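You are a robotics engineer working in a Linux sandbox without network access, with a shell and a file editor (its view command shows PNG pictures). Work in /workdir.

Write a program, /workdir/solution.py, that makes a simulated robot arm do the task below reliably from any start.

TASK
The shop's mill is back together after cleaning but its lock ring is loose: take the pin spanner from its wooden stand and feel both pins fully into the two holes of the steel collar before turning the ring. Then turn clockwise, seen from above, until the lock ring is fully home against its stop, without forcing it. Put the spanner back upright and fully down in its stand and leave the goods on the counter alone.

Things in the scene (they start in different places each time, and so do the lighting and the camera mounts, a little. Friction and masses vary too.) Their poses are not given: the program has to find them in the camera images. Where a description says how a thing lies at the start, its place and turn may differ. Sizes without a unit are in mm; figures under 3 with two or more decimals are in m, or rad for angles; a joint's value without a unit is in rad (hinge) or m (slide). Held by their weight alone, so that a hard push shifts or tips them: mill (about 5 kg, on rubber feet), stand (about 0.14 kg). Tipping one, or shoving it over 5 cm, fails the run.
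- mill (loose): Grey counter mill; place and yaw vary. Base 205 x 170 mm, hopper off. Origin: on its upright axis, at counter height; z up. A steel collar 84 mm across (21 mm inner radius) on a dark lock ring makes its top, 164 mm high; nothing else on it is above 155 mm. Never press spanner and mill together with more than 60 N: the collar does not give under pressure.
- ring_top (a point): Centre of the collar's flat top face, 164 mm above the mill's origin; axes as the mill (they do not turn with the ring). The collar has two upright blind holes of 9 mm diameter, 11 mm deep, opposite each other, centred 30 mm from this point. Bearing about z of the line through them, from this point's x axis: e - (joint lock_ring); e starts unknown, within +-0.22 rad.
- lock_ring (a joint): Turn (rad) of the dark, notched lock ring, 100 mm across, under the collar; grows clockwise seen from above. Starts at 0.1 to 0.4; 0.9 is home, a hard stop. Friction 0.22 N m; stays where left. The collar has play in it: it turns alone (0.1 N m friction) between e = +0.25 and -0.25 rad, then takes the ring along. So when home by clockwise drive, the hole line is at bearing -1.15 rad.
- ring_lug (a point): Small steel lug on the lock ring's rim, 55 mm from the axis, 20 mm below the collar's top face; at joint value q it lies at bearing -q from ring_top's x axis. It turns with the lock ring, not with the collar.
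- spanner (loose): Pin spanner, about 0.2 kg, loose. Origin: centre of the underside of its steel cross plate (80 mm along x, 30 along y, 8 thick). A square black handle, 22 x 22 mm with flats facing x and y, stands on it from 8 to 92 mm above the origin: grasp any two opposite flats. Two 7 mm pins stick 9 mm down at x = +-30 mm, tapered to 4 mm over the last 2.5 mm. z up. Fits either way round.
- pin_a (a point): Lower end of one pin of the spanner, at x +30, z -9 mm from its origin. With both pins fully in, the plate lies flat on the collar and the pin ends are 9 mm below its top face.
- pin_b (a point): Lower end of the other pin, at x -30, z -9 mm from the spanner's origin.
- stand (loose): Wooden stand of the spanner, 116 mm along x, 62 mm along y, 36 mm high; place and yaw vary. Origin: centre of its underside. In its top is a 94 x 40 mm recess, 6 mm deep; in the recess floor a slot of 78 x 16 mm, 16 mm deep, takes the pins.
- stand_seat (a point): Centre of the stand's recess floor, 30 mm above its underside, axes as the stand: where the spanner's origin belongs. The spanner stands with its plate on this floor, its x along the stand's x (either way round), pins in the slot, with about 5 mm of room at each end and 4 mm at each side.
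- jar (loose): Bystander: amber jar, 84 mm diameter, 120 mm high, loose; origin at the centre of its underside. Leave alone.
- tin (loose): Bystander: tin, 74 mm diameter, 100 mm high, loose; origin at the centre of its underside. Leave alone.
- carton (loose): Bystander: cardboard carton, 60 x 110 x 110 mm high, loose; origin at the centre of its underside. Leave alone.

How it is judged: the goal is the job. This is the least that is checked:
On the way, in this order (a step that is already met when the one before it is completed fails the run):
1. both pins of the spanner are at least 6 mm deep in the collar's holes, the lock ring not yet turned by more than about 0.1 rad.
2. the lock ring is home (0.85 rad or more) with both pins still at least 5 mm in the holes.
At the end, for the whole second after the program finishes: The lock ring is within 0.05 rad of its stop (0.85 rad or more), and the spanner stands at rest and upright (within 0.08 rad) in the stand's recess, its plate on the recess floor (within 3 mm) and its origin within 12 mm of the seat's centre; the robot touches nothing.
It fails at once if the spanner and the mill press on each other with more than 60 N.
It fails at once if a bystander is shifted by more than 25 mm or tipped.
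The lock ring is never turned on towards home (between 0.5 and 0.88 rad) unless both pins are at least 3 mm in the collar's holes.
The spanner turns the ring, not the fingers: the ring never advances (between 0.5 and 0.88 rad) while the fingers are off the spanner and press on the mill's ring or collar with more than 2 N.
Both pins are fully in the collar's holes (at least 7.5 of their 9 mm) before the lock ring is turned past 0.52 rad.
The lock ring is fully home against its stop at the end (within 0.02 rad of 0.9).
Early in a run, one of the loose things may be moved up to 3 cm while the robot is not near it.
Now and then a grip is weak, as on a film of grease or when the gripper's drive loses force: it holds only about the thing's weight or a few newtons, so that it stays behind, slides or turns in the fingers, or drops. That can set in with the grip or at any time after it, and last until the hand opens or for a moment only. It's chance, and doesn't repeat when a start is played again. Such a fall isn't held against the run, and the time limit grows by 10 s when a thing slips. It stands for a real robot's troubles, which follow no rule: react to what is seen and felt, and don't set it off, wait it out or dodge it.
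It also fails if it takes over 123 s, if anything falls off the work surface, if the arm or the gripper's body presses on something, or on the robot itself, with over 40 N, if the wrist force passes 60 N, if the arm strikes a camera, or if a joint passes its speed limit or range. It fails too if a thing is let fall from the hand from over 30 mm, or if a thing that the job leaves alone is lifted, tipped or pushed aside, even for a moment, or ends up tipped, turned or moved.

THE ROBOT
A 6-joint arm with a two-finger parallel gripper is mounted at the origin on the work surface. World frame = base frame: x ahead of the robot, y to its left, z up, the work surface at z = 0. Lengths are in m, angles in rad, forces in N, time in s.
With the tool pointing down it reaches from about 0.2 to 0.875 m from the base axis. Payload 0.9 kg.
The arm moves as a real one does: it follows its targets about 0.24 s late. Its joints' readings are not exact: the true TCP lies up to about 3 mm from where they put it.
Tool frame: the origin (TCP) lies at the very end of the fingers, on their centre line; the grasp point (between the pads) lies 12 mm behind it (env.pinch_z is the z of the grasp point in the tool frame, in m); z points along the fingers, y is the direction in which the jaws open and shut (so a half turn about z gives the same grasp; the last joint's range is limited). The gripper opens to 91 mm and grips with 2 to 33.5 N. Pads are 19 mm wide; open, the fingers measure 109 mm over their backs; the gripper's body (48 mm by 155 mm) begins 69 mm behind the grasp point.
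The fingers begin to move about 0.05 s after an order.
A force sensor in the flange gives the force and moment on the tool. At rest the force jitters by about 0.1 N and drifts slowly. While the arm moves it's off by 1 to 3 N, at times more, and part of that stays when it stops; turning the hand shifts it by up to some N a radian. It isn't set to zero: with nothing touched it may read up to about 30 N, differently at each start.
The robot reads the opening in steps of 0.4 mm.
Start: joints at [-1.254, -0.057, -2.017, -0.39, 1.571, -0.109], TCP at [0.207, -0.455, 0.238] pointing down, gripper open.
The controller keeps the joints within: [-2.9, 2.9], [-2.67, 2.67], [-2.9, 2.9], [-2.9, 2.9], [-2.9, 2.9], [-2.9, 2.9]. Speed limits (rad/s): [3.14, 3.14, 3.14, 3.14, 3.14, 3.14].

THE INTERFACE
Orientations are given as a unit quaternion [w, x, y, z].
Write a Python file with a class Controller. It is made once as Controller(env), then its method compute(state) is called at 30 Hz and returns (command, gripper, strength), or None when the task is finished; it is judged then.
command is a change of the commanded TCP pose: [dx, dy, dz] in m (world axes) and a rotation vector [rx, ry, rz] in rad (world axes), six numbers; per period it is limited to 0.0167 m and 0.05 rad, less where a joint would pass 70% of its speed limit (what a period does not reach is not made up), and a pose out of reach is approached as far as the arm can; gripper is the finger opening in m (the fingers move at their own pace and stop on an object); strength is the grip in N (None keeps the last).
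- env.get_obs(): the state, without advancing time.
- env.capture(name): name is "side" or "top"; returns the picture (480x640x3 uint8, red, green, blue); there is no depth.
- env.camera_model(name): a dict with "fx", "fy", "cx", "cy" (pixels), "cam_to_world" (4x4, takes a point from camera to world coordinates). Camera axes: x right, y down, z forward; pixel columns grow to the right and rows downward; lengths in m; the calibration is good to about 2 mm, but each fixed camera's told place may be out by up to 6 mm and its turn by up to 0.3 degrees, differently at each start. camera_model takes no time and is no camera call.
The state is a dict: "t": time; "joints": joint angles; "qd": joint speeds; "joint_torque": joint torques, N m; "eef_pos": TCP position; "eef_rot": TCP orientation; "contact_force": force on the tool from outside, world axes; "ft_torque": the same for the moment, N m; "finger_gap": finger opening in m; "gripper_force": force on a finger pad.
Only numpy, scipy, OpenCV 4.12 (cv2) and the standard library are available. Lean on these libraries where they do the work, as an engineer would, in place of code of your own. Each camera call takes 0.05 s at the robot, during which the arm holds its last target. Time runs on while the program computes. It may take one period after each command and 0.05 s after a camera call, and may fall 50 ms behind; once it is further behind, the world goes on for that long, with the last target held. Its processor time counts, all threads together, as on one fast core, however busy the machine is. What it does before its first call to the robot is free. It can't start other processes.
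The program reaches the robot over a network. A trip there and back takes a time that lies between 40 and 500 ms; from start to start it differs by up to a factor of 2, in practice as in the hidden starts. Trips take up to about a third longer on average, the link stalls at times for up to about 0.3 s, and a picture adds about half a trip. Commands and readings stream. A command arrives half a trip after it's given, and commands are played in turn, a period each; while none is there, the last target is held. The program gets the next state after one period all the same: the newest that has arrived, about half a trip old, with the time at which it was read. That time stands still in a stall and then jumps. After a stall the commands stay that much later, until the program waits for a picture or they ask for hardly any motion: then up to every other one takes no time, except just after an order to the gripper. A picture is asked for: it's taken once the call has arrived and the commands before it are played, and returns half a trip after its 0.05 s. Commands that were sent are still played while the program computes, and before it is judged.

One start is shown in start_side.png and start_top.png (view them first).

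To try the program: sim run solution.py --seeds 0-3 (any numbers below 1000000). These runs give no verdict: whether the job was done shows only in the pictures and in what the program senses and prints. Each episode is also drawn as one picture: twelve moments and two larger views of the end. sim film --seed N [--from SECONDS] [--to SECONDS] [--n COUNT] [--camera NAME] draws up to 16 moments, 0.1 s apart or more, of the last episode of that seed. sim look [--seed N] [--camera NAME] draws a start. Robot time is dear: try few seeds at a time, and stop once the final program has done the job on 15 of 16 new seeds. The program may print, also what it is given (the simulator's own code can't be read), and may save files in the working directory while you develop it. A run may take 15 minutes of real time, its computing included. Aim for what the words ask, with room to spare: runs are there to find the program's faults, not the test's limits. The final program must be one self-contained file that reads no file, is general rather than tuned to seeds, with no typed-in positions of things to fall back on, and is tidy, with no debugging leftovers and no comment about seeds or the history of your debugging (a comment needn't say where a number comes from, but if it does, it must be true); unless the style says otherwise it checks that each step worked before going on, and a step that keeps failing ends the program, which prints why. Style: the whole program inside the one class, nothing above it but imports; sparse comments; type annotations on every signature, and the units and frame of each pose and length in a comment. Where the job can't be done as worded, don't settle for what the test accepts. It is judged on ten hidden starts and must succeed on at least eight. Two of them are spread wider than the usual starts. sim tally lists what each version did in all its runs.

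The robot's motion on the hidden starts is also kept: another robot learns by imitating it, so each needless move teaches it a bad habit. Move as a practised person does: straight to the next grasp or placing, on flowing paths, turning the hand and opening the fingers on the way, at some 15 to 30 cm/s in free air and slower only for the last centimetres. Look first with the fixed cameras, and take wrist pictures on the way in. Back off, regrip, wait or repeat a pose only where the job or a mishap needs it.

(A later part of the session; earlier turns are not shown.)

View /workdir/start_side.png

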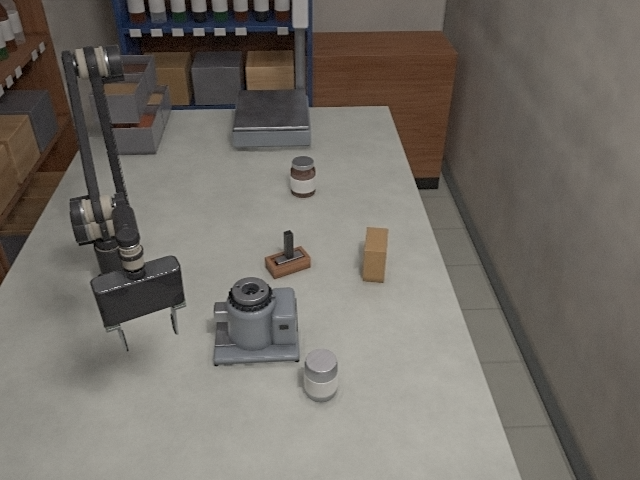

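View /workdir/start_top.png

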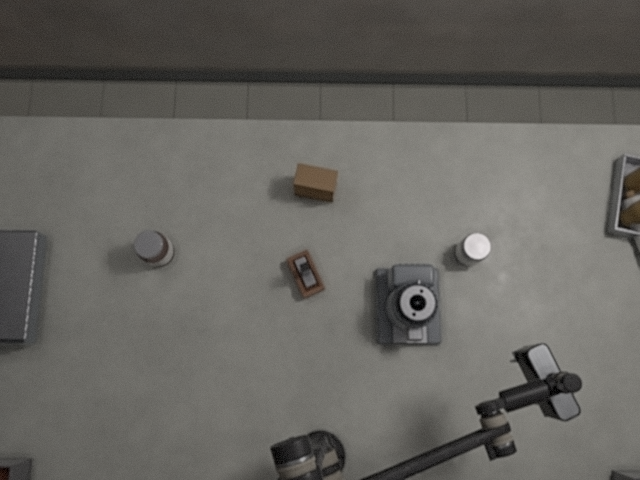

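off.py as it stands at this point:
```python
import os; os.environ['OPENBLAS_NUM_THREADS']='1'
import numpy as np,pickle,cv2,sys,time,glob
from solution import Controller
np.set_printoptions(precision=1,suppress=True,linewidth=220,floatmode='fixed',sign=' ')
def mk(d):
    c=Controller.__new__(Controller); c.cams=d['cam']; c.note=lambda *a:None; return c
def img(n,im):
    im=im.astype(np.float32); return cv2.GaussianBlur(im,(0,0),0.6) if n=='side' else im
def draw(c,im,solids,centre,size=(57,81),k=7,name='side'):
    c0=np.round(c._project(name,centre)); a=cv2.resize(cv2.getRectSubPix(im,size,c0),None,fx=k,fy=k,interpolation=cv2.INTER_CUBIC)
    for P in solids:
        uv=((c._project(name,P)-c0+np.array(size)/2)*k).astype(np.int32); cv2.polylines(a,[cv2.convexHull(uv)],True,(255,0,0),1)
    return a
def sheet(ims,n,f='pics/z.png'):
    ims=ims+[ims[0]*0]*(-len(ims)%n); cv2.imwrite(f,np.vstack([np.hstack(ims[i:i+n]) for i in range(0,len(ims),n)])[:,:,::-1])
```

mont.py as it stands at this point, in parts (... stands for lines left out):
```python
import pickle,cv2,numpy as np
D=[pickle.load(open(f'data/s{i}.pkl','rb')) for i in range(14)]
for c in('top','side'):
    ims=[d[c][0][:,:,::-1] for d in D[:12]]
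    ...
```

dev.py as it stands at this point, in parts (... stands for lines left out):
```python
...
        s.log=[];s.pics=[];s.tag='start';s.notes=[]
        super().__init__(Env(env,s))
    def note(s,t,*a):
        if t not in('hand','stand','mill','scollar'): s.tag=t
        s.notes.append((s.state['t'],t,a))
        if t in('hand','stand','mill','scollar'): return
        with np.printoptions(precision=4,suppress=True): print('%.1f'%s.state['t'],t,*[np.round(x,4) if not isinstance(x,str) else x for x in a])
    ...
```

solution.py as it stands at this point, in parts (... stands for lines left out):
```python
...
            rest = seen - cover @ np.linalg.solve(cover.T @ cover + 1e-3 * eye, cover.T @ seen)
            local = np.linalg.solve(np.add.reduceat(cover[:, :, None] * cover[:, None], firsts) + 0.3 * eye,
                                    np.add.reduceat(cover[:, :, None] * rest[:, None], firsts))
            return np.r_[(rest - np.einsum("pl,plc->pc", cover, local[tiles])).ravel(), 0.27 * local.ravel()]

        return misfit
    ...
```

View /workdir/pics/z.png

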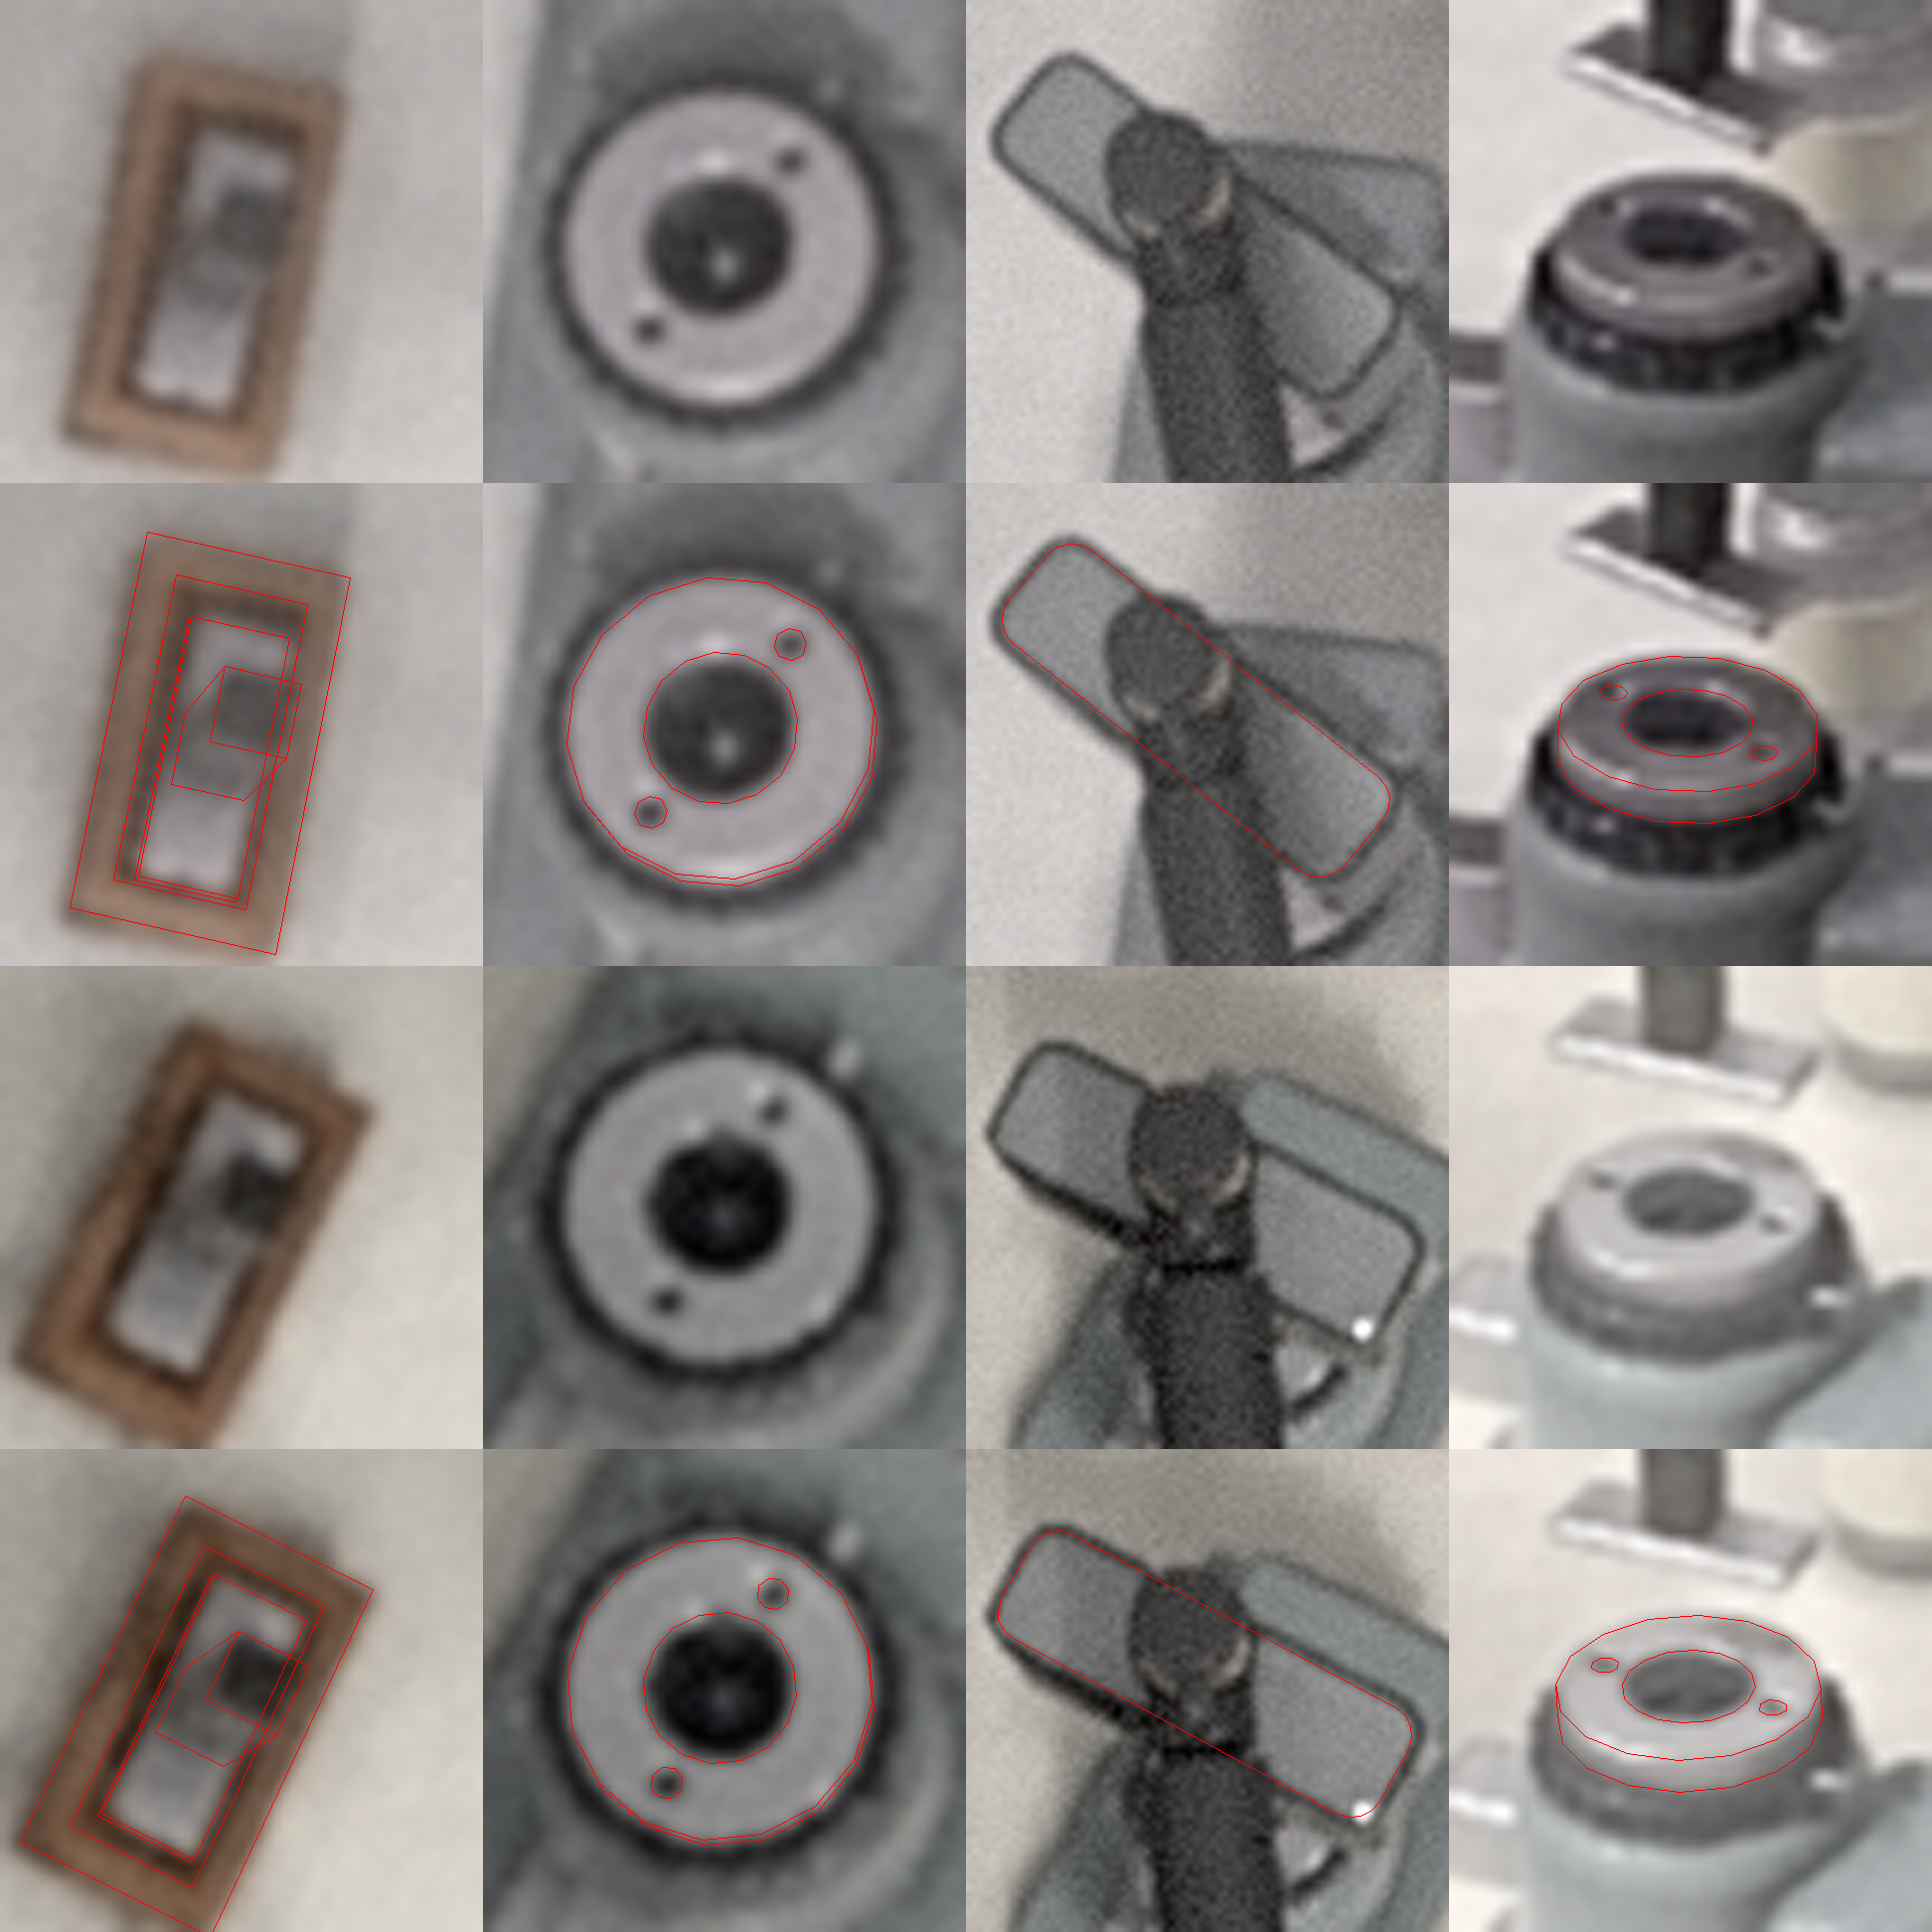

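```bash
cd /workdir; cp solution.py old1.py; cat > solution.py <<'E'
from typing import Any, Callable, Generator, Optional, Sequence

import cv2
import numpy as np
from scipy.interpolate import BSpline
from scipy.ndimage import map_coordinates
from scipy.optimize import least_squares
from scipy.spatial.transform import Rotation
from scipy.special import expit


class Controller:
    """Tightens the mill's lock ring with the pin spanner and puts the spanner back.

    Lengths are in m and angles in rad unless noted. The frames:
      arm    the world as the joint readings give it;
      top    the world as the top camera sees it: arm + self.shift;
      side   the world as the side camera sees it: top + a shift measured at each target;
      hand   origin at the TCP, y along the jaws' travel, z from the fingertips to the wrist.
    """

    Steps = Generator[np.ndarray, None, Any]  # yields one command per period
    Pose = tuple[np.ndarray, Rotation]        # position (m) and orientation, in the frame stated
    Solids = list[np.ndarray]                 # corners (m) of convex solids, listed back to front

    class Failed(Exception):
        pass

    class Lost(Exception):
        pass

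    RATE = 30          # Hz
    COLLAR_Z = 0.164   # m, collar's face above the counter
    SEAT_Z = 0.030     # m, recess floor above the counter
    PIN = 0.009        # m, pin length
    HOME = -1.15       # rad, hole line from the mill's x axis when the ring is home
    GRASP = 0.048      # m, TCP above the spanner's origin
    HOVER = 0.056      # m, spanner's origin above its target for a look
    HAND_TOP = 0.167   # m, hand frame, height of the gripper body's top plate
    SENSOR = 0.23      # m, force sensor above the pins
    OPEN = 0.060       # m, finger gap
    STRENGTH = 33.5    # N

    def __init__(self, env: Any) -> None:
        cv2.setNumThreads(1)
        self.env = env
        self.cams = {name: env.camera_model(name) for name in ("top", "side")}
        self.state = env.get_obs()
        self.pos, rot = self._hand()                  # commanded hand pose, arm frame
        self.rot = self._yaw(rot.as_euler("xyz")[2])
        self.parked = self.pos, self.rot              # arm frame, clear of both cameras' views
        self.opening = self.state["finger_gap"]
        self.held = None                              # spanner's pose, hand frame
        self.spot, self.yaw = np.zeros(3), 0.0        # commanded spanner origin and yaw, arm frame
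        self.wrenches = []                            # N and N m, world axes
        self.rest = np.zeros(6)                       # the wrench with nothing touched
        self.tight = False
        self.steps = self._job()

    def compute(self, state: dict) -> Optional[tuple[np.ndarray, float, float]]:
        self.state = state
        self.wrenches.append(np.r_[state["contact_force"], state["ft_torque"]])
        try:
            return next(self.steps), self.opening, self.STRENGTH
        except self.Failed as why:
            print(f"Stopped: {why}.")
        except StopIteration:
            print("The ring is against its stop and the spanner is back in its stand.")
        return None

    def note(self, *a): pass

    # The job

    def _job(self) -> Steps:
        self.first = {name: self._picture(name) for name in ("top", "side")}
        self.shift = self._see_hand(self.first["top"])
        self.stand, spanner = self._find_stand(self.first["top"])  # x, y, yaw and a pose, top frame
        if spanner is None:
            raise self.Failed("the spanner is not in its stand")
        self.stand_side = self._see_stand_side(self.first["side"], np.zeros(2))
        self.collar = None                                         # x, y, hole line, top frame
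        for _ in range(6):
            try:
                upright = yield from self._take(spanner)
                if upright and not self.tight:
                    yield from self._tighten()
                yield from self._put_back()
                if self.tight:
                    return
                spanner = yield from self._look_again()
            except self.Lost:
                print("The spanner is out of the fingers; looking for it.")
                spanner = yield from self._look_again()
        raise self.Failed("the spanner keeps getting away")

    def _take(self, spanner: Pose) -> Steps:
        """Grasps the spanner (top frame); tells whether the hand is in line with its handle."""
        self.note('take')
        origin, lie = spanner
        upright = lie.as_matrix()[2, 2] > 0.98
        in_stand = upright and origin[2] < 2 * self.SEAT_Z
        rot, along = (lie, self.GRASP) if upright else self._grasp_fallen(spanner)
        grasp = origin + lie.apply([0, 0, along])
        back = rot.apply([0, 0, 0.06])
        self.opening = self.OPEN
        height = max(self.parked[0][2], grasp[2] + 0.08)
        if self.pos[2] < self.COLLAR_Z and np.linalg.norm((grasp - self.pos)[:2]) < 0.04:
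            height = None
        yield from self._fly(grasp + back - np.r_[self.shift, 0], rot, height)
        side = self._picture("side")
        top = self._picture("top")
        self.pos = self._hand()[0]
        if (self._hand()[1] * rot.inv()).magnitude() > 0.05:
            raise self.Failed("the spanner is out of reach")
        if upright:
            self.shift = self._see_hand(top, self.shift)
        if in_stand:
            grasp[:2] += self._follow_stand(side)[0]
            self.stand_shift = self.shift
        self.note('grasp')
        yield from self._fly(grasp - np.r_[self.shift, 0], rot, speed=0.15)
        yield from self._wait(5)
        self.opening = 0.0
        yield from self._wait(2)
        if in_stand and not self.tight:
            self._update_mill(self._picture("top"))
        yield from self._grip()
        self.held = rot.inv().apply(lie.apply([0, 0, -along])), rot.inv() * lie
        return upright

    def _grip(self) -> Steps:
        for _ in range(3):
            self.opening = 0.0
            for _ in range(50):
                if self.state["finger_gap"] < 0.012:
                    raise self.Lost
                if self._firm():
                    return
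                yield from self._wait(1)
            self.opening = 0.034
            yield from self._wait(12)
        raise self.Failed("the fingers get no firm grip")

    def _firm(self) -> bool:
        return self.state["gripper_force"] > 0.7 * self.STRENGTH and self.state["finger_gap"] < 0.0238

    def _regrip(self, level: float) -> Steps:
        """Takes a fresh grip on the spanner, which rests with its origin at this height (m)."""
        print("The grip has slipped; gripping afresh.")
        self.note('regrip')
        origin, self.yaw = self._spanner()
        self.spot = np.r_[origin[:2], level]
        self.held = np.r_[self.held[0][:2], -self.GRASP], Rotation.identity()
        self.opening = 0.034
        yield from self._wait(6)
        yield from self._carry(speed=0.06)
        yield from self._wait(14)
        self._zero()
        yield from self._grip()

    def _tighten(self) -> Steps:
        for attempt in range(3):
            if attempt:
                yield from self._step_aside(self.COLLAR_Z)
                self._update_mill(self._picture("top"))
            if (yield from self._insert(rings=2 if attempt == 1 else 1)) and (yield from self._turn()):
                self.tight = True
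                return
        raise self.Failed("the pins do not take the ring home")

    def _insert(self, rings: int) -> Steps:
        self.note('carry')
        self.yaw = self.collar[2]
        self.spot = np.r_[self.collar[:2] - self.shift, self.COLLAR_Z + self.HOVER]
        yield from self._carry(self.spot[2] + 0.015)
        yield from self._wait(6)
        self.shift = self._see_hand(self._picture("top"), self.shift)
        side = self._picture("side")
        seen = self._see_collar_side(side, self.collar, self.collar_side)
        if np.linalg.norm(seen - self.collar_side) > 0.006:
            self.collar[:2] += seen - self.collar_side
            seen = self.collar_side
        hidden = self._placed(self._collar_shape()[1:2], np.r_[self.collar[:2] + seen, 0], self._yaw(0))
        slipped, nudge = self._check_held(side, self.shift + seen, hidden)
        aim = self.collar[:2] - self.shift + nudge
        self.note('insert', aim)
        face = self.COLLAR_Z + self.PIN
        # Taps round the aim (m, spanner's axes) in case the pins land on the collar's face.
        taps = [0j] + [0.0032 * np.exp(1j * np.pi / 3 * k) for k in (3, 0, 1, 2, 4, 5)]
        taps += [0.006 * np.exp(1j * np.pi / 6 * k) for k in range(12 * (rings - 1))]
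        for tap in np.array(taps) * np.exp(1j * self.yaw):
            self.spot = np.r_[aim + (tap.real, tap.imag), face + 0.004]
            if tap:
                yield from self._lift(self.spot[2])
            yield from self._carry(speed=0.12)
            touch, slid = yield from self._press(self.COLLAR_Z)
            if touch < self.COLLAR_Z + 0.004:
                if slipped or slid or abs(touch - self.COLLAR_Z) > 0.0014:
                    yield from self._regrip(self.COLLAR_Z)
                return True
            if slid:
                yield from self._regrip(touch)
            if abs(touch - face) > 0.003:
                break
        return False

    def _press(self, level: float) -> Steps:
        """Feels down towards a seat at this height (m, arm frame), yielding sideways.

        Returns the height at which the spanner came to bear, and whether the grip gave way.
        """
        heights, touch, waited = [], None, 0
        while self._spanner()[0][2] > self.spot[2] + 0.012:
            self.spot[2] -= 0.002 / self.RATE
            yield from self._hold()
        self._zero()
        while waited < 45 and len(heights) < 10 * self.RATE:
            heights.append(self._spanner()[0][2])
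            load = np.mean(self.wrenches[-2:], axis=0)[2] - self.rest[2]
            touch = None if load < 2.0 else touch or heights[-1]
            stalled = load > 3.0 and len(heights) > 8 and heights[-9] - heights[-1] < 0.0003
            wedged = level + 0.002 < heights[-1] < level + self.PIN - 0.0003
            if stalled and not wedged and self.spot[2] < heights[-1] - 0.001:
                break
            floor = max(level - 0.0025, heights[-1] - (0.004 if load > 3.0 else 0.01))
            waited += stalled or self.spot[2] <= level - 0.0025
            self.spot[2] = min(self.spot[2], max(self.spot[2] - 0.009 / self.RATE, floor))
            yield from self._hold(give=True)
        touch = touch or heights[-1]
        self.note('pressed', (touch - level) * 1000, (touch - heights[-1]) * 1000, load, waited)
        return touch, touch - heights[-1] > 0.001 or load < 3.0 or not self._firm()

    def _turn(self) -> Steps:
        """Turns clockwise, slowing where the stop is expected; tells whether the stop was felt."""
        self.note('turn', self.home)
        for _ in range(4):
            self.spot[2] = self._spanner()[0][2] - 0.0003
            yaws, speed = [], 0.0
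            while self._firm():
                speed = min(speed + 0.05, 0.6, 0.05 + 3.5 * max(self.yaw - self.home + 0.01, 0.0))  # rad/s
                self.yaw -= speed / self.RATE
                yield from self._hold(give=True)
                yaws.append(self._spanner()[1])
                torques = np.array(self.wrenches[-len(yaws):])[:, 5] - self.rest[5]
                recent = torques[np.abs(np.array(yaws) - yaws[-1] - 0.07) < 0.055]
                running = np.median(recent) if yaws[0] - yaws[-1] > 0.2 and len(recent) else 0.28
                near = yaws[-1] < self.home + 0.15
                if np.mean(torques[-2:]) - running > (0.12 if near else 0.45):
                    self.note('stop', yaws[-1] - self.home)
                    for self.yaw in np.linspace(self.yaw, yaws[-1] + 0.03, 6):
                        yield from self._hold()
                    return near
                if yaws[-1] < self.home - 0.2:
                    return False
            yield from self._regrip(self.COLLAR_Z)
        return False

    def _put_back(self) -> Steps:
        self.note('back')
        for attempt in range(3):
            if attempt:
                yield from self._step_aside(self.SEAT_Z)
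                self.stand = self._find_stand(self._picture("top"), self.stand)[0]
                self.stand_side = self._see_stand_side(self._picture("side"), self.stand_side)
            self.yaw = self._stand_yaw(self.held[1])
            self.spot = np.r_[self.stand[:2] - self.stand_shift, self.SEAT_Z + self.HOVER]
            yield from self._carry(self.COLLAR_Z + 0.08)
            yield from self._wait(7)
            side = self._picture("side")
            _, seen = self._follow_stand(side)
            hidden = self._placed(self._stand_shape()[:1], np.r_[self.stand[:2] + seen, 0], self._yaw(self.stand[2]))
            _, nudge = self._check_held(side, self.stand_shift + seen, hidden)
            self.spot = np.r_[self.stand[:2] - self.stand_shift + nudge, self.SEAT_Z + 0.011]
            yield from self._carry(speed=0.1)
            self.note('place')
            touch, slid = yield from self._press(self.SEAT_Z)
            if touch < self.SEAT_Z + 0.004:
                yield from self._let_go()
                return
            if slid:
                yield from self._regrip(touch)
        raise self.Failed("the spanner does not go down into its stand")

    def _let_go(self) -> Steps:
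        self.held, self.opening = None, self.OPEN
        for _ in range(2 * self.RATE):
            yield from self._step(np.r_[self.pos[:2], min(self.pos[2] + 0.0004, self._hand()[0][2])], self.rot)
            if self.state["finger_gap"] > 0.023:
                return (yield from self._fly(self.pos + self.rot.apply([0, 0, 0.08]), self.rot, speed=0.2))
        raise self.Failed("the fingers do not open")

    def _step_aside(self, level: float) -> Steps:
        """Carries the spanner up from this height (m) and out of the top camera's way."""
        self.note('aside')
        yield from self._lift(level + 0.025)
        self.spot = np.r_[self.parked[0][:2], self.COLLAR_Z + 0.08]
        yield from self._carry(self.spot[2])

    def _look_again(self) -> Steps:
        """Returns the pose (top frame) of the spanner, wherever it has come to rest."""
        self.note('look')
        self.held, self.opening = None, self.OPEN
        yield from self._wait(8)
        yield from self._fly(*self.parked, max(self.pos[2], self.COLLAR_Z + 0.13))
        yield from self._wait(8)
        views = {name: self._picture(name) for name in ("top", "side")}
        self.stand, spanner = self._find_stand(views["top"], self.stand)
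        self.stand_side = self._see_stand_side(views["side"], self.stand_side)
        return spanner or self._find_loose(views)

    def _update_mill(self, top: np.ndarray) -> None:
        if self.collar is None:
            found = self._find_mill(self.first["top"])
            if found is None:
                raise self.Failed("the mill's collar is not in view")
            self.collar, self.home = found
            self.collar_side = self._see_collar_side(self.first["side"], self.collar, np.zeros(2))
        self.collar, self.home = self._find_mill(top) or (self.collar, self.home)

    def _follow_stand(self, side: np.ndarray) -> tuple[np.ndarray, np.ndarray]:
        """Returns how far the stand has been moved, and side minus top at it (xy, m)."""
        seen = self._see_stand_side(side, self.stand_side)
        moved = seen - self.stand_side
        self.note('stand moved?', moved * 1000)
        if np.linalg.norm(moved) < 0.005:
            return np.zeros(2), seen
        self.stand[:2] += moved
        return moved, self.stand_side

    def _check_held(self, side: np.ndarray, shift: np.ndarray, hidden: Solids) -> tuple[bool, np.ndarray]:
        """Takes account of a slip in the fingers; shift is side minus arm (xy, m).

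        Returns whether there was one, and the correction to the aim (xy, m, arm frame).
        """
        across, up = self._see_held(side, shift, hidden)
        self.note('held', across * 1000, up * 1000)
        slipped = abs(up + 0.0008) > 0.003
        if slipped:
            self.held = self.held[0] + self.rot.inv().apply([0, 0, up + 0.0008]), self.held[1]
        return slipped, np.array([-across * (1.0 if slipped else 0.7), 0.0])

    def _stand_yaw(self, held: Rotation) -> float:
        return self.stand[2]

    # Motion

    @staticmethod
    def _yaw(angle: float) -> Rotation:
        return Rotation.from_rotvec([0.0, 0.0, angle])

    def _hand(self) -> Pose:
        """The hand as read, arm frame."""
        tool = Rotation.from_quat(self.state["eef_rot"], scalar_first=True)
        return np.array(self.state["eef_pos"]), tool * Rotation.from_rotvec([np.pi, 0.0, 0.0])

    def _spanner(self) -> tuple[np.ndarray, float]:
        """The held spanner's origin and yaw as read, arm frame."""
        pos, rot = self._hand()
        return pos + rot.apply(self.held[0]), self.yaw + (rot * self.rot.inv()).as_rotvec()[2]

    def _hand_for_spot(self) -> Pose:
        rot = self._yaw(self.yaw) * self.held[1].inv()
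        return self.spot - rot.apply(self.held[0]), rot

    def _zero(self) -> None:
        self.rest = np.mean(self.wrenches[-4:], axis=0)

    def _step(self, pos: np.ndarray, rot: Rotation) -> Steps:
        """One period's move towards this hand pose (arm frame)."""
        move, turn = pos - self.pos, (rot * self.rot.inv()).as_rotvec()
        share = 1.0 / max(1.0, np.linalg.norm(move) / 0.012, np.linalg.norm(turn) / 0.048)
        self.pos, self.rot = self.pos + move * share, Rotation.from_rotvec(turn * share) * self.rot
        yield np.r_[move, turn] * share
        if self.held and self.state["finger_gap"] < 0.012:
            raise self.Lost

    def _wait(self, periods: int) -> Steps:
        for _ in range(periods):
            yield from self._step(self.pos, self.rot)

    def _hold(self, give: bool = False) -> Steps:
        if give:
            moment = self.wrenches[-1][3:] - self.rest[3:]
            force = np.array([-moment[1], moment[0]]) / self.SENSOR
            self.spot[:2] += force * max(1.0 - 0.7 / (np.linalg.norm(force) + 1e-9), 0.0) * 0.0004 / self.RATE
        yield from self._step(*self._hand_for_spot())

    def _fly(self, pos: np.ndarray, rot: Rotation, height: Optional[float] = None, speed: float = 0.28) -> Steps:
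        """Moves to a hand pose (arm frame): straight, or in an arch with the TCP at this height (m)."""
        start, facing = self.pos, self.rot
        across = np.linalg.norm((pos - start)[:2])
        if height is None or across < 0.01:
            path, turned = np.linspace(start, pos, 200), np.linspace(0.0, 1.0, 200)
        else:
            a, b = np.r_[start[:2], max(height, start[2])], np.r_[pos[:2], max(height, pos[2])]
            rise, sink = np.clip([a[2] - start[2] - 0.015, b[2] - pos[2]], 0.0, 0.1)
            along = (b - a) * min(0.12 / across, 0.45)
            points = [start, a - (0, 0, rise), a, a + along, b - along, b, b - (0, 0, sink), pos]
            path = BSpline(np.r_[0, 0, np.linspace(0, 1, 7), 1, 1], np.array(points), 2)(np.linspace(0, 1, 200))
            turned = np.linalg.norm((path - start)[:, :2], axis=1) / across
        turn = (rot * facing.inv()).as_rotvec()
        times = np.maximum(np.linalg.norm(np.diff(path, axis=0), axis=1) / speed,
                           np.abs(np.diff(turned)) * np.linalg.norm(turn) / 1.1)
        times = np.r_[0.0, np.cumsum(times + 1e-9)]
        ramp = np.hanning(int(np.clip(times[-1] * 25, 10, 20)))[1:-1]
        pace = np.convolve(np.ones(int(times[-1] * self.RATE) + 1), ramp)
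        for time in np.cumsum(pace) / pace.sum() * times[-1]:
            point = np.array([np.interp(time, times, axis) for axis in path.T])
            yield from self._step(point, Rotation.from_rotvec(turn * np.interp(time, times, turned)) * facing)

    def _carry(self, height: Optional[float] = None, speed: float = 0.28) -> Steps:
        """Brings the spanner to self.spot and self.yaw; height (m) is that of its origin on the way."""
        pos, rot = self._hand_for_spot()
        yield from self._fly(pos, rot, height and height + pos[2] - self.spot[2], speed)

    def _lift(self, height: float) -> Steps:
        """Raises the spanner's origin to this height (m, arm frame)."""
        yield from self._fly(np.r_[self.pos[:2], height - self.rot.apply(self.held[0])[2]], self.rot, speed=0.1)

    # Shapes: m, in each thing's own frame

    @staticmethod
    def _box(hx: float, hy: float, zs: Sequence[float], radius: float = 0.0,
             at: Sequence[float] = (0, 0)) -> np.ndarray:
        arc = np.linspace(0.0, np.pi / 2, 5 if radius > 0.005 else 3)
        rim = [(at[0] + sx * (hx - radius + radius * np.cos(a)), at[1] + sy * (hy - radius + radius * np.sin(a)))
               for sx in (-1, 1) for sy in (-1, 1) for a in arc]
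        return np.array([(x, y, z) for x, y in np.unique(np.round(rim, 6), axis=0) for z in zs])

    def _disc(self, radius: float, zs: Sequence[float], at: Sequence[float] = (0, 0)) -> np.ndarray:
        return self._box(radius, radius, zs, radius, at)

    def _collar_shape(self) -> Solids:
        z = self.COLLAR_Z
        return [self._disc(0.05, (z - 0.026, z - 0.012)), self._disc(0.0423, (z - 0.012, z)),
                self._disc(0.0423, (z,)), self._disc(0.0212, (z,)),
                self._disc(0.0045, (z,), (0.03, 0)), self._disc(0.0045, (z,), (-0.03, 0))]

    def _stand_shape(self) -> Solids:
        return [self._box(0.058, 0.031, (0.0, 0.036)), self._box(0.058, 0.031, (0.036,)),
                self._box(0.047, 0.02, (0.036,))]

    def _spanner_shape(self) -> Solids:
        return [self._box(0.04, 0.015, (0.0, 0.008)), self._box(0.04, 0.015, (0.008,)),
                self._box(0.011, 0.011, (0.008, 0.092), 0.004), self._box(0.011, 0.011, (0.092,), 0.004)]

    @staticmethod
    def _placed(solids: Solids, pos: Sequence[float], rot: Rotation) -> Solids:
        matrix = rot.as_matrix()
        return [points @ matrix.T + pos for points in solids]

    # Fitting shapes to pictures: points are in the named camera's version of the world

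    def _picture(self, name: str) -> np.ndarray:
        image = self.env.capture(name).astype(np.float32)
        self.state = self.env.get_obs()
        return cv2.GaussianBlur(image, (0, 0), 0.6) if name == "side" else image

    def _project(self, name: str, points: np.ndarray) -> np.ndarray:
        cam = self.cams[name]
        pose = np.asarray(cam["cam_to_world"])
        local = (points - pose[:3, 3]) @ pose[:3, :3]
        return local[..., :2] / local[..., 2:] * (cam["fx"], cam["fy"]) + (cam["cx"], cam["cy"])

    def _sample(self, image: np.ndarray, points: np.ndarray) -> np.ndarray:
        return map_coordinates(image, np.moveaxis(self._project("top", points), -1, 0)[::-1], order=1)

    def _plan_view(self, image: np.ndarray, centre: np.ndarray, half: int, step: float) -> np.ndarray:
        """The top picture on a level grid about centre: columns along x, rows along y, step m apart."""
        y, x = np.mgrid[-half:half + 1, -half:half + 1] * step
        uv = self._project("top", np.dstack([x, y, 0 * x]) + centre).astype(np.float32)
        return cv2.remap(image, uv, None, cv2.INTER_LINEAR, borderMode=cv2.BORDER_REPLICATE)

    def _inside(self, name: str, solid: np.ndarray, pixels: np.ndarray) -> np.ndarray:
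        """How far (pixels) each pixel lies inside the solid's outline."""
        uv = self._project(name, solid)
        hull = uv[cv2.convexHull(uv.astype(np.float32), returnPoints=False)[:, 0]]
        normals = (np.roll(hull, -1, axis=0) - hull)[:, ::-1] * (-1, 1)
        normals /= np.linalg.norm(normals, axis=1, keepdims=True) + 1e-9
        return (normals @ pixels.T - (normals * hull).sum(axis=1, keepdims=True)).min(axis=0)

    def _pixels(self, name: str, shown: Solids, margin: float, hidden: Sequence[np.ndarray] = ()) -> np.ndarray:
        uv = self._project(name, np.vstack(shown))
        low = np.clip(uv.min(axis=0) - margin, 0, (639, 479)).astype(int)
        high = np.clip(uv.max(axis=0) + margin + 1, 1, (640, 480)).astype(int)
        pixels = np.mgrid[low[0]:high[0], low[1]:high[1]].reshape(2, -1).T
        pixels = pixels[np.max([self._inside(name, solid, pixels) for solid in shown], axis=0) > -margin]
        for solid in hidden:
            pixels = pixels[self._inside(name, solid, pixels) < -1.5]
        if len(pixels) < 30:
            raise self.Failed(f"the {name} camera cannot see the work")
        return pixels

    def _cover(self, name: str, solids: Solids, pixels: np.ndarray) -> np.ndarray:
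        """The share of each pixel that shows each solid and, last, the background."""
        free, shares = np.ones(len(pixels)), []
        for solid in solids[::-1]:
            shares.append(free * expit(self._inside(name, solid, pixels) / (0.55 if name == "top" else 0.45)))
            free = free - shares[-1]
        return np.column_stack(shares + [free])

    def _misfit(self, name: str, image: np.ndarray, pixels: np.ndarray, tile: int) -> Callable:
        """Residuals of the picture against solids whose colours are free to vary from tile to tile."""
        keys = (pixels // tile) @ (1, 1000)
        pixels = pixels[np.argsort(keys)]
        _, firsts, tiles = np.unique(np.sort(keys), return_index=True, return_inverse=True)
        seen = image[pixels[:, 1], pixels[:, 0]].reshape(len(pixels), -1).astype(float)
        spots = pixels.astype(float)

        def misfit(solids: Controller.Solids) -> np.ndarray:
            cover = self._cover(name, solids, spots)
            eye = np.eye(cover.shape[1])
            rest = seen - cover @ np.linalg.solve(cover.T @ cover + 1e-3 * eye, cover.T @ seen)
            local = np.linalg.solve(np.add.reduceat(cover[:, :, None] * cover[:, None], firsts) + 0.3 * eye,
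                                    np.add.reduceat(cover[:, :, None] * rest[:, None], firsts))
            return np.r_[(rest - np.einsum("pl,plc->pc", cover, local[tiles])).ravel(), 0.27 * local.ravel()]

        return misfit

    def _fit(self, name: str, image: np.ndarray, model: Callable, guess: np.ndarray, pixels: np.ndarray,
             tile: int = 12) -> tuple[np.ndarray, float]:
        """Refines the model's parameters (m; angles as arcs); also gives the share of variance explained."""
        misfit = self._misfit(name, image, pixels, tile)

        def residuals(mm: np.ndarray) -> np.ndarray:
            return misfit(model(guess + (mm - 100.0) / 1000))

        fit = least_squares(residuals, np.full(len(guess), 100.0), loss="soft_l1", f_scale=5.0, diff_step=2e-4,
                            xtol=2e-4, ftol=2e-4, max_nfev=15)
        seen = image[pixels[:, 1], pixels[:, 0]]
        return guess + (fit.x - 100.0) / 1000, 1.0 - fit.fun[:seen.size].var() / seen.var(axis=0).mean()

    # Top camera

    def _see_hand(self, top: np.ndarray, known: Optional[np.ndarray] = None) -> np.ndarray:
        """Top minus arm (xy, m) at the hand, from the dark-rimmed plate on the gripper's body."""
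        pos, rot = self._hand()
        grey = top.mean(axis=2)
        guess = known
        if known is None:
            shade = np.log(cv2.GaussianBlur(grey, (0, 0), 0.6) + 10)
            lines = np.minimum(cv2.morphologyEx(shade, cv2.MORPH_BLACKHAT, np.ones((5, 5))), 0.25)
        shade = np.log(cv2.GaussianBlur(grey, (0, 0), 0.6) + 10)
        lines = np.minimum(cv2.morphologyEx(shade, cv2.MORPH_BLACKHAT, np.ones((5, 5))), 0.25)
        centre, reach = (np.zeros(2), 25) if known is None else (known, 12)
        plan = self._plan_view(lines, pos + rot.apply([0, 0, self.HAND_TOP]) + np.r_[centre, 0], 85 + reach, 0.001)
        y, x = np.mgrid[-85:86, -85:86] * 0.001
        u, v, _ = np.moveaxis(np.abs(np.dstack([x, y, 0 * x]) @ rot.as_matrix()), 2, 0)
        out = np.hypot(np.maximum(u - 0.011, 0), np.maximum(v - 0.0635, 0)) - 0.011
        rim = (np.exp(-(out / 0.002) ** 2) - np.exp(-(out / 0.002 + 2.5) ** 2)) * (v > 0.035)
        at = cv2.minMaxLoc(cv2.matchTemplate(plan, rim.astype(np.float32), cv2.TM_CCORR))[3]
        guess = centre + (np.array(at) - reach) * 0.001
        body = [self._box(0.0236, 0.0767, (0.081, self.HAND_TOP), 0.0135),
                self._box(0.0206, 0.0737, (self.HAND_TOP,), 0.0105)]
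        wrist = [self._disc(0.026, (0.175, 0.285)), self._box(0.09, 0.024, (0.235, 0.265), at=(-0.09, 0))]
        wrist = self._placed(wrist, pos + np.r_[guess, 0], self._yaw(np.arctan2(pos[1], pos[0])))

        def model(shift: np.ndarray) -> Controller.Solids:
            return self._placed(body, pos + np.r_[shift, 0], rot)

        plate = model(guess)[1]
        pixels = self._pixels("top", [plate], 3.5, wrist)
        shift, quality = self._fit("top", grey, model, guess, pixels[self._inside("top", plate, pixels) < 3.5], tile=8)
        self.note('hand', shift, quality)
        if quality < 0.7:
            if known is None:
                raise self.Failed("the top camera does not show the hand")
            return known
        return shift - (0.0018, 0.0)

    def _find_stand(self, top: np.ndarray, near: Optional[np.ndarray] = None) -> tuple[np.ndarray, Optional[Pose]]:
        """The stand's x, y and yaw and, if it is in it, the spanner's pose; top frame."""
        centre, half = (np.array([0.45, 0.0, 0.036]), 190) if near is None else (np.r_[near[:2], 0.036], 45)
        redness = cv2.GaussianBlur((top[..., 0] - top[..., 2]) / (top.sum(axis=2) + 20), (0, 0), 0.8)
        plan = self._plan_view(redness, centre, half, 0.003)
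        y, x = np.mgrid[-24:25, -24:25] * 0.003
        finds = []
        for yaw in np.arange(-1.5, 1.6, 0.13):
            u, v = np.abs(x * np.cos(yaw) + y * np.sin(yaw)), np.abs(y * np.cos(yaw) - x * np.sin(yaw))
            wood = ((u < 0.058) & (v < 0.031)) - (1.0 if near is None else 0.4) * ((u < 0.04) & (v < 0.015))
            _, score, _, at = cv2.minMaxLoc(cv2.matchTemplate(plan, wood.astype(np.float32), cv2.TM_CCOEFF_NORMED))
            finds.append((score, *(centre[:2] + (np.array(at) - half + 24) * 0.003), yaw))
        score, x, y, yaw = max(finds)
        if score < 0.6:
            raise self.Failed("the stand is not in view")
        along = np.linspace(-1, 1, 15)[:, None]
        middle, rims = (self._sample(redness, self._yaw(yaw).apply(line) + (x, y, 0.036)).mean() for line in
                        (along * (0.03, 0, 0), np.vstack([along * (0.04, 0, 0) + (0, v, 0) for v in (-0.025, 0.025)])))
        filled = middle < 0.5 * rims
        stand, spanner = self._stand_shape(), self._spanner_shape() if filled else []

        def model(p: np.ndarray) -> Controller.Solids:
            rot = self._yaw(p[2] / 0.05)
            return self._placed(stand, (*p[:2], 0), rot) + self._placed(spanner, (*p[3:], self.SEAT_Z), rot)

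        guess = np.array([x, y, yaw * 0.05, x, y])[:5 if filled else 3]
        p, quality = self._fit("top", top, model, guess, self._pixels("top", model(guess), 3.5))
        self.note('stand', p, score, quality, middle / rims)
        return np.r_[p[:2], p[2] / 0.05], (np.r_[p[3:], self.SEAT_Z], self._yaw(p[2] / 0.05)) if filled else None

    def _find_mill(self, top: np.ndarray) -> Optional[tuple[np.ndarray, float]]:
        """The collar's x, y and hole line, and the hole line at home (top frame); None if hidden."""
        grey = top.mean(axis=2)
        shade = np.log(cv2.GaussianBlur(grey, (0, 0), 0.7) + 10)
        centre = np.array([0.45, 0.0, self.COLLAR_Z])
        radius = np.hypot(*np.mgrid[-20:21, -20:21]) * 0.0025
        face = cv2.GaussianBlur(((radius > 0.021) & (radius < 0.042)).astype(np.float32), (0, 0), 0.8)
        scores = cv2.matchTemplate(self._plan_view(shade, centre, 220, 0.0025), face, cv2.TM_CCOEFF_NORMED,
                                   mask=(radius < 0.05).astype(np.float32))
        _, score, _, at = cv2.minMaxLoc(np.where(np.abs(scores) <= 1, scores, 0))
        if score < 0.68:
            return None
        centre[:2] += (np.array(at) - 200) * 0.0025
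        lines = np.arange(-np.pi / 2 - 0.2, np.pi / 2 - 0.2, 0.03)
        holes = 0.03 * np.column_stack([np.cos(lines), np.sin(lines), 0 * lines])
        line = lines[np.argmin(np.maximum(self._sample(grey, centre + holes), self._sample(grey, centre - holes)))]
        shape = self._collar_shape()

        def model(p: np.ndarray) -> Controller.Solids:
            return self._placed(shape, (*p[:2], 0), self._yaw(p[2] / 0.03))

        guess = np.r_[centre[:2], line * 0.03]
        p, quality = self._fit("top", grey, model, guess, self._pixels("top", model(guess)[2:3], 2.5))
        line = p[2] / 0.03
        # The mill's yaw is the one at which three edges of its base (m, mill's frame) show best.
        along, out = np.meshgrid(np.linspace(-1, 1, 30), np.arange(-0.008, 0.0085, 0.001))
        edges = np.array([0.09 * along + 1j * (0.087 + out), 0.09 * along - 1j * (0.087 + out),
                          -0.097 - out + 0.075j * along])
        yaws = line + np.arange(-0.2, 1.25, 0.008)
        edges = edges * np.exp(1j * np.r_[yaws, yaws + np.pi])[:, None, None, None] + p[0] + 1j * p[1]
        values = self._sample(shade, np.stack([edges.real, edges.imag, np.full(edges.shape, 0.015)], axis=-1))
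        contrast = np.clip(values[:, :, 3:] - values[:, :, :-3], -0.15, 0.15).mean(axis=3).max(axis=2).sum(axis=1)
        home = yaws[np.argmax(contrast) % len(yaws)] + self.HOME
        self.note('mill', p, score, quality, contrast.max())
        # Half a turn on, if the last joint would otherwise run out of range.
        flip = np.pi if np.arctan2(p[1], p[0]) - home > 2.7 else 0.0
        return np.r_[p[:2], line + flip], home + flip

    # Side camera

    def _see_side(self, image: np.ndarray, shape: Solids, pose: np.ndarray, shift: np.ndarray,
                  hidden: Solids) -> np.ndarray:
        """Side minus top (xy, m) at a thing with this x, y and yaw (top frame), sought about shift."""

        def model(xy: np.ndarray) -> Controller.Solids:
            return self._placed(shape, (*(pose[:2] + xy), 0), self._yaw(pose[2]))

        solids = model(shift)
        pixels = self._pixels("side", solids[:2], 2.5)
        basis = np.linalg.qr(self._cover("side", solids, pixels))[0]
        moves = np.mgrid[-17:18, -12:13].reshape(2, -1).T
        at = np.clip(pixels + moves[:, None], 0, (639, 479))
        seen = image.reshape(480, 640, -1)[at[..., 1], at[..., 0]].transpose(0, 2, 1)
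        seen = seen - seen.mean(axis=2, keepdims=True)
        explained = ((seen @ basis) ** 2).sum(axis=(1, 2)) / (seen ** 2).sum(axis=(1, 2))
        centre = solids[2].mean(axis=0)
        slopes = (self._project("side", centre + np.eye(3)[:2] * 0.01) - self._project("side", centre)) / 0.01
        found = shift + np.linalg.solve(slopes.T, moves[np.argmax(explained)])
        found, quality = self._fit("side", image, model, found, self._pixels("side", model(found)[:2], 2.5, hidden))
        self.note('side', found, explained.max(), quality)
        return found if explained.max() > 0.4 else shift

    def _see_collar_side(self, side: np.ndarray, collar: np.ndarray, shift: np.ndarray) -> np.ndarray:
        return self._see_side(side.mean(axis=2), self._collar_shape(), collar, shift, [])

    def _see_stand_side(self, side: np.ndarray, shift: np.ndarray) -> np.ndarray:
        return self._see_side(100 * (side[..., 0] - side[..., 2]) / (side.mean(axis=2) + 10), self._stand_shape(), self.stand, shift, [])

    def _see_held(self, side: np.ndarray, shift: np.ndarray, hidden: Solids) -> np.ndarray:
        """How far (m, along world x and z) the held spanner is from where it should be."""
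        pos, rot = self._hand()
        pos, grey = pos + np.r_[shift, 0], side.mean(axis=2)
        origin, lie = pos + rot.apply(self.held[0]), rot * self.held[1]
        facing = np.sign(lie.inv().apply(np.asarray(self.cams["side"]["cam_to_world"])[:3, 3] - pos))
        shape = [self._box(0.04, 0.015, (0.004, 0.007)), self._box(0.039, 0.014, (0.008,)),
                 self._box(0.011, 0.011, (0.008, 0.092), 0.004),
                 self._box(0.001, 0.009, (0.008, 0.092), at=(0.0095 * facing[0], 0))]
        hidden = hidden + self._placed([self._box(0.016, 0.02, (0.001, 0.1))], pos, rot)

        def model(p: np.ndarray) -> Controller.Solids:
            return self._placed(shape, origin + (p[0], 0, p[1]), lie)

        tries = np.array([(0.0, z) for z in np.arange(pos[2] - origin[2] - 0.094, 0.014, 0.002)])
        pixels = self._pixels("side", [np.vstack([model(tries[0])[0], model(tries[-1])[1]])], 2.0, hidden)
        misfit = self._misfit("side", grey, pixels, 100)
        guess = tries[np.argmin([np.sum(misfit(model(p)) ** 2) for p in tries])]
        return self._fit("side", grey, model, guess, self._pixels("side", model(guess), 3.5, hidden))[0]
E
sed -i "s/in('hand','stand','mill','scollar')/in('hand','stand','mill','side')/g; s/if t not in('hand','stand','mill','side'): s.tag=t/if t not in('hand','stand','mill','side','held','stand moved?','pressed'): s.tag=t/" dev.py
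cat > t4.py <<'E'
from off import *
np.set_printoptions(precision=4)
for i in range(14):
    d=pickle.load(open(f'data/s{i}.pkl','rb')); c=mk(d); N=[]; c.note=lambda *a:N.append(a); c.state=d['obs']
    T,S=img('top',d['top'][0]),img('side',d['side'][0]); t=[time.time()]
    c._see_hand(T);t.append(time.time()); c.stand,sp=c._find_stand(T);t.append(time.time()); c._see_stand_side(S,np.zeros(2));t.append(time.time()); col,h=c._find_mill(T);t.append(time.time()); c._see_collar_side(S,col,np.zeros(2));t.append(time.time())
    print(i,' | '.join(' '.join(str(np.round(x*1e3,1)[:2]) if np.ndim(x) else '%.2f'%x for x in n[1:]) for n in N),'%.3f'%(h+1.15),np.diff(t).round(2))
E
python3 t4.py
```

```text
0 [-4.5000 11.8000] 0.90 | [ 395.3000  255.6000] 0.83 0.93 0.12 | [  4.5000 -63.4000] 0.81 0.93 | [496.5000 -78.6000] 0.85 0.95 0.39 | [  6.3000 -19.7000] 0.62 0.92 0.406 [ 0.0700  0.2100  0.8600  0.9400  0.0800]
1 [ 2.5000  2.0000] 0.95 | [ 572.2000 -148.3000] 0.84 0.93 0.11 | [ -0.2000 -46.9000] 0.80 0.93 | [ 503.1000  264.2000] 0.82 0.93 0.30 | [-8.7000 -0.3000] 0.71 0.89 -0.431 [ 0.0500  0.2200  0.6600  0.2200  0.0400]
2 [ 5.9000  0.2000] 0.91 | [549.4000 -84.6000] 0.88 0.93 0.06 | [-3.5000  6.4000] 0.76 0.87 | [ 456.8000  176.7000] 0.80 0.92 0.31 | [-3.6000  3.5000] 0.78 0.96 -0.362 [ 0.0300  0.1300  0.0700  0.2100  0.0400]
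3 [ 0.3000 -5.0000] 0.93 | [ 560.5000   91.6000] 0.87 0.90 0.15 | [ -6.1000 -50.5000] 0.85 0.92 | [ 410.5000 -136.1000] 0.85 0.91 0.26 | [ 2.8000 -4.1000] 0.70 0.93 0.078 [ 0.0300  0.1600  0.0600  0.2400  0.0700]
4 [-6.7000  2.9000] 0.93 | [ 511.2000 -249.0000] 0.89 0.94 0.09 | [  0.0000 -34.4000] 0.74 0.94 | [ 518.7000  226.0000] 0.87 0.94 0.30 | [-0.9000  0.1000] 0.66 0.89 -0.394 [ 0.0300  0.1400  0.1100  0.2100  0.0300]
5 [-3.3000  2.4000] 0.95 | [ 394.7000  205.9000] 0.85 0.91 0.09 | [ -2.2000 -38.2000] 0.82 0.94 | [ 380.8000 -233.6000] 0.87 0.91 0.38 | [ 0.0000  1.9000] 0.85 0.95 -0.205 [ 0.0500  0.1400  0.0500  0.2200  0.0600]
6 [-1.1000 -3.5000] 0.91 | [ 485.4000 -198.5000] 0.88 0.94 0.14 | [ -0.2000 -38.0000] 0.81 0.91 | [ 479.7000  180.6000] 0.92 0.95 0.33 | [ 6.5000  4.7000] 0.65 0.94 -0.113 [ 0.0400  0.1200  0.0600  0.2300  0.0500]
7 [ 0.1000 -1.1000] 0.95 | [ 544.7000  139.1000] 0.88 0.91 0.08 | [  6.1000 -36.8000] 0.71 0.88 | [418.8000 -69.5000] 0.81 0.94 0.36 | [-5.2000  2.8000] 0.66 0.90 -0.234 [ 0.0400  0.1900  0.0500  0.6700  0.0800]
8 [-1.6000 -3.1000] 0.97 | [ 433.2000 -236.0000] 0.84 0.91 0.03 | [ 0.1000 -5.5000] 0.72 0.89 | [ 445.5000  206.8000] 0.87 0.94 0.36 | [ -1.6000 -11.0000] 0.71 0.87 0.251 [ 0.0300  0.1100  0.2600  0.4400  0.0800]
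9 [ 5.1000  2.9000] 0.95 | [ 522.3000  241.1000] 0.87 0.87 0.07 | [-11.8000 -43.2000] 0.79 0.92 | [ 408.6000 -243.2000] 0.87 0.95 0.32 | [-12.2000   1.4000] 0.86 0.97 0.247 [ 0.0500  0.2000  0.0600  0.2900  0.1000]
10 [-1.9000  1.8000] 0.92 | [ 432.8000 -292.1000] 0.82 0.94 0.04 | [ -3.9000 -27.8000] 0.71 0.91 | [ 465.8000  136.7000] 0.89 0.91 0.31 | [-3.3000 13.8000] 0.56 0.91 -0.312 [ 0.0500  0.2100  0.6600  0.3100  0.0700]
11 [-6.4000 -0.6000] 0.94 | [ 401.6000 -254.4000] 0.89 0.93 0.13 | [  1.4000 -36.6000] 0.77 0.94 | [ 435.4000   99.8000] 0.89 0.94 0.35 | [ 6.1000  6.4000] 0.75 0.89 -0.425 [ 0.0500  0.2100  0.1000  0.3100  0.0700]
12 [-1.0000  6.0000] 0.98 | [ 511.0000  286.2000] 0.85 0.91 0.12 | [-16.6000 -48.6000] 0.82 0.91 | [ 584.8000 -288.0000] 0.84 0.96 0.26 | [-7.4000 -0.7000] 0.84 0.94 -0.263 [ 0.0500  0.2000  0.0500  0.2800  0.0700]
13 [ 3.4000  1.9000] 0.94 | [ 537.6000  264.8000] 0.83 0.88 0.08 | [-21.1000 -50.7000] 0.84 0.94 | [ 472.9000 -258.8000] 0.92 0.96 0.26 | [-9.6000  0.7000] 0.90 0.96 -0.211 [ 0.0400  0.1900  0.0600  0.3400  0.1000]
```

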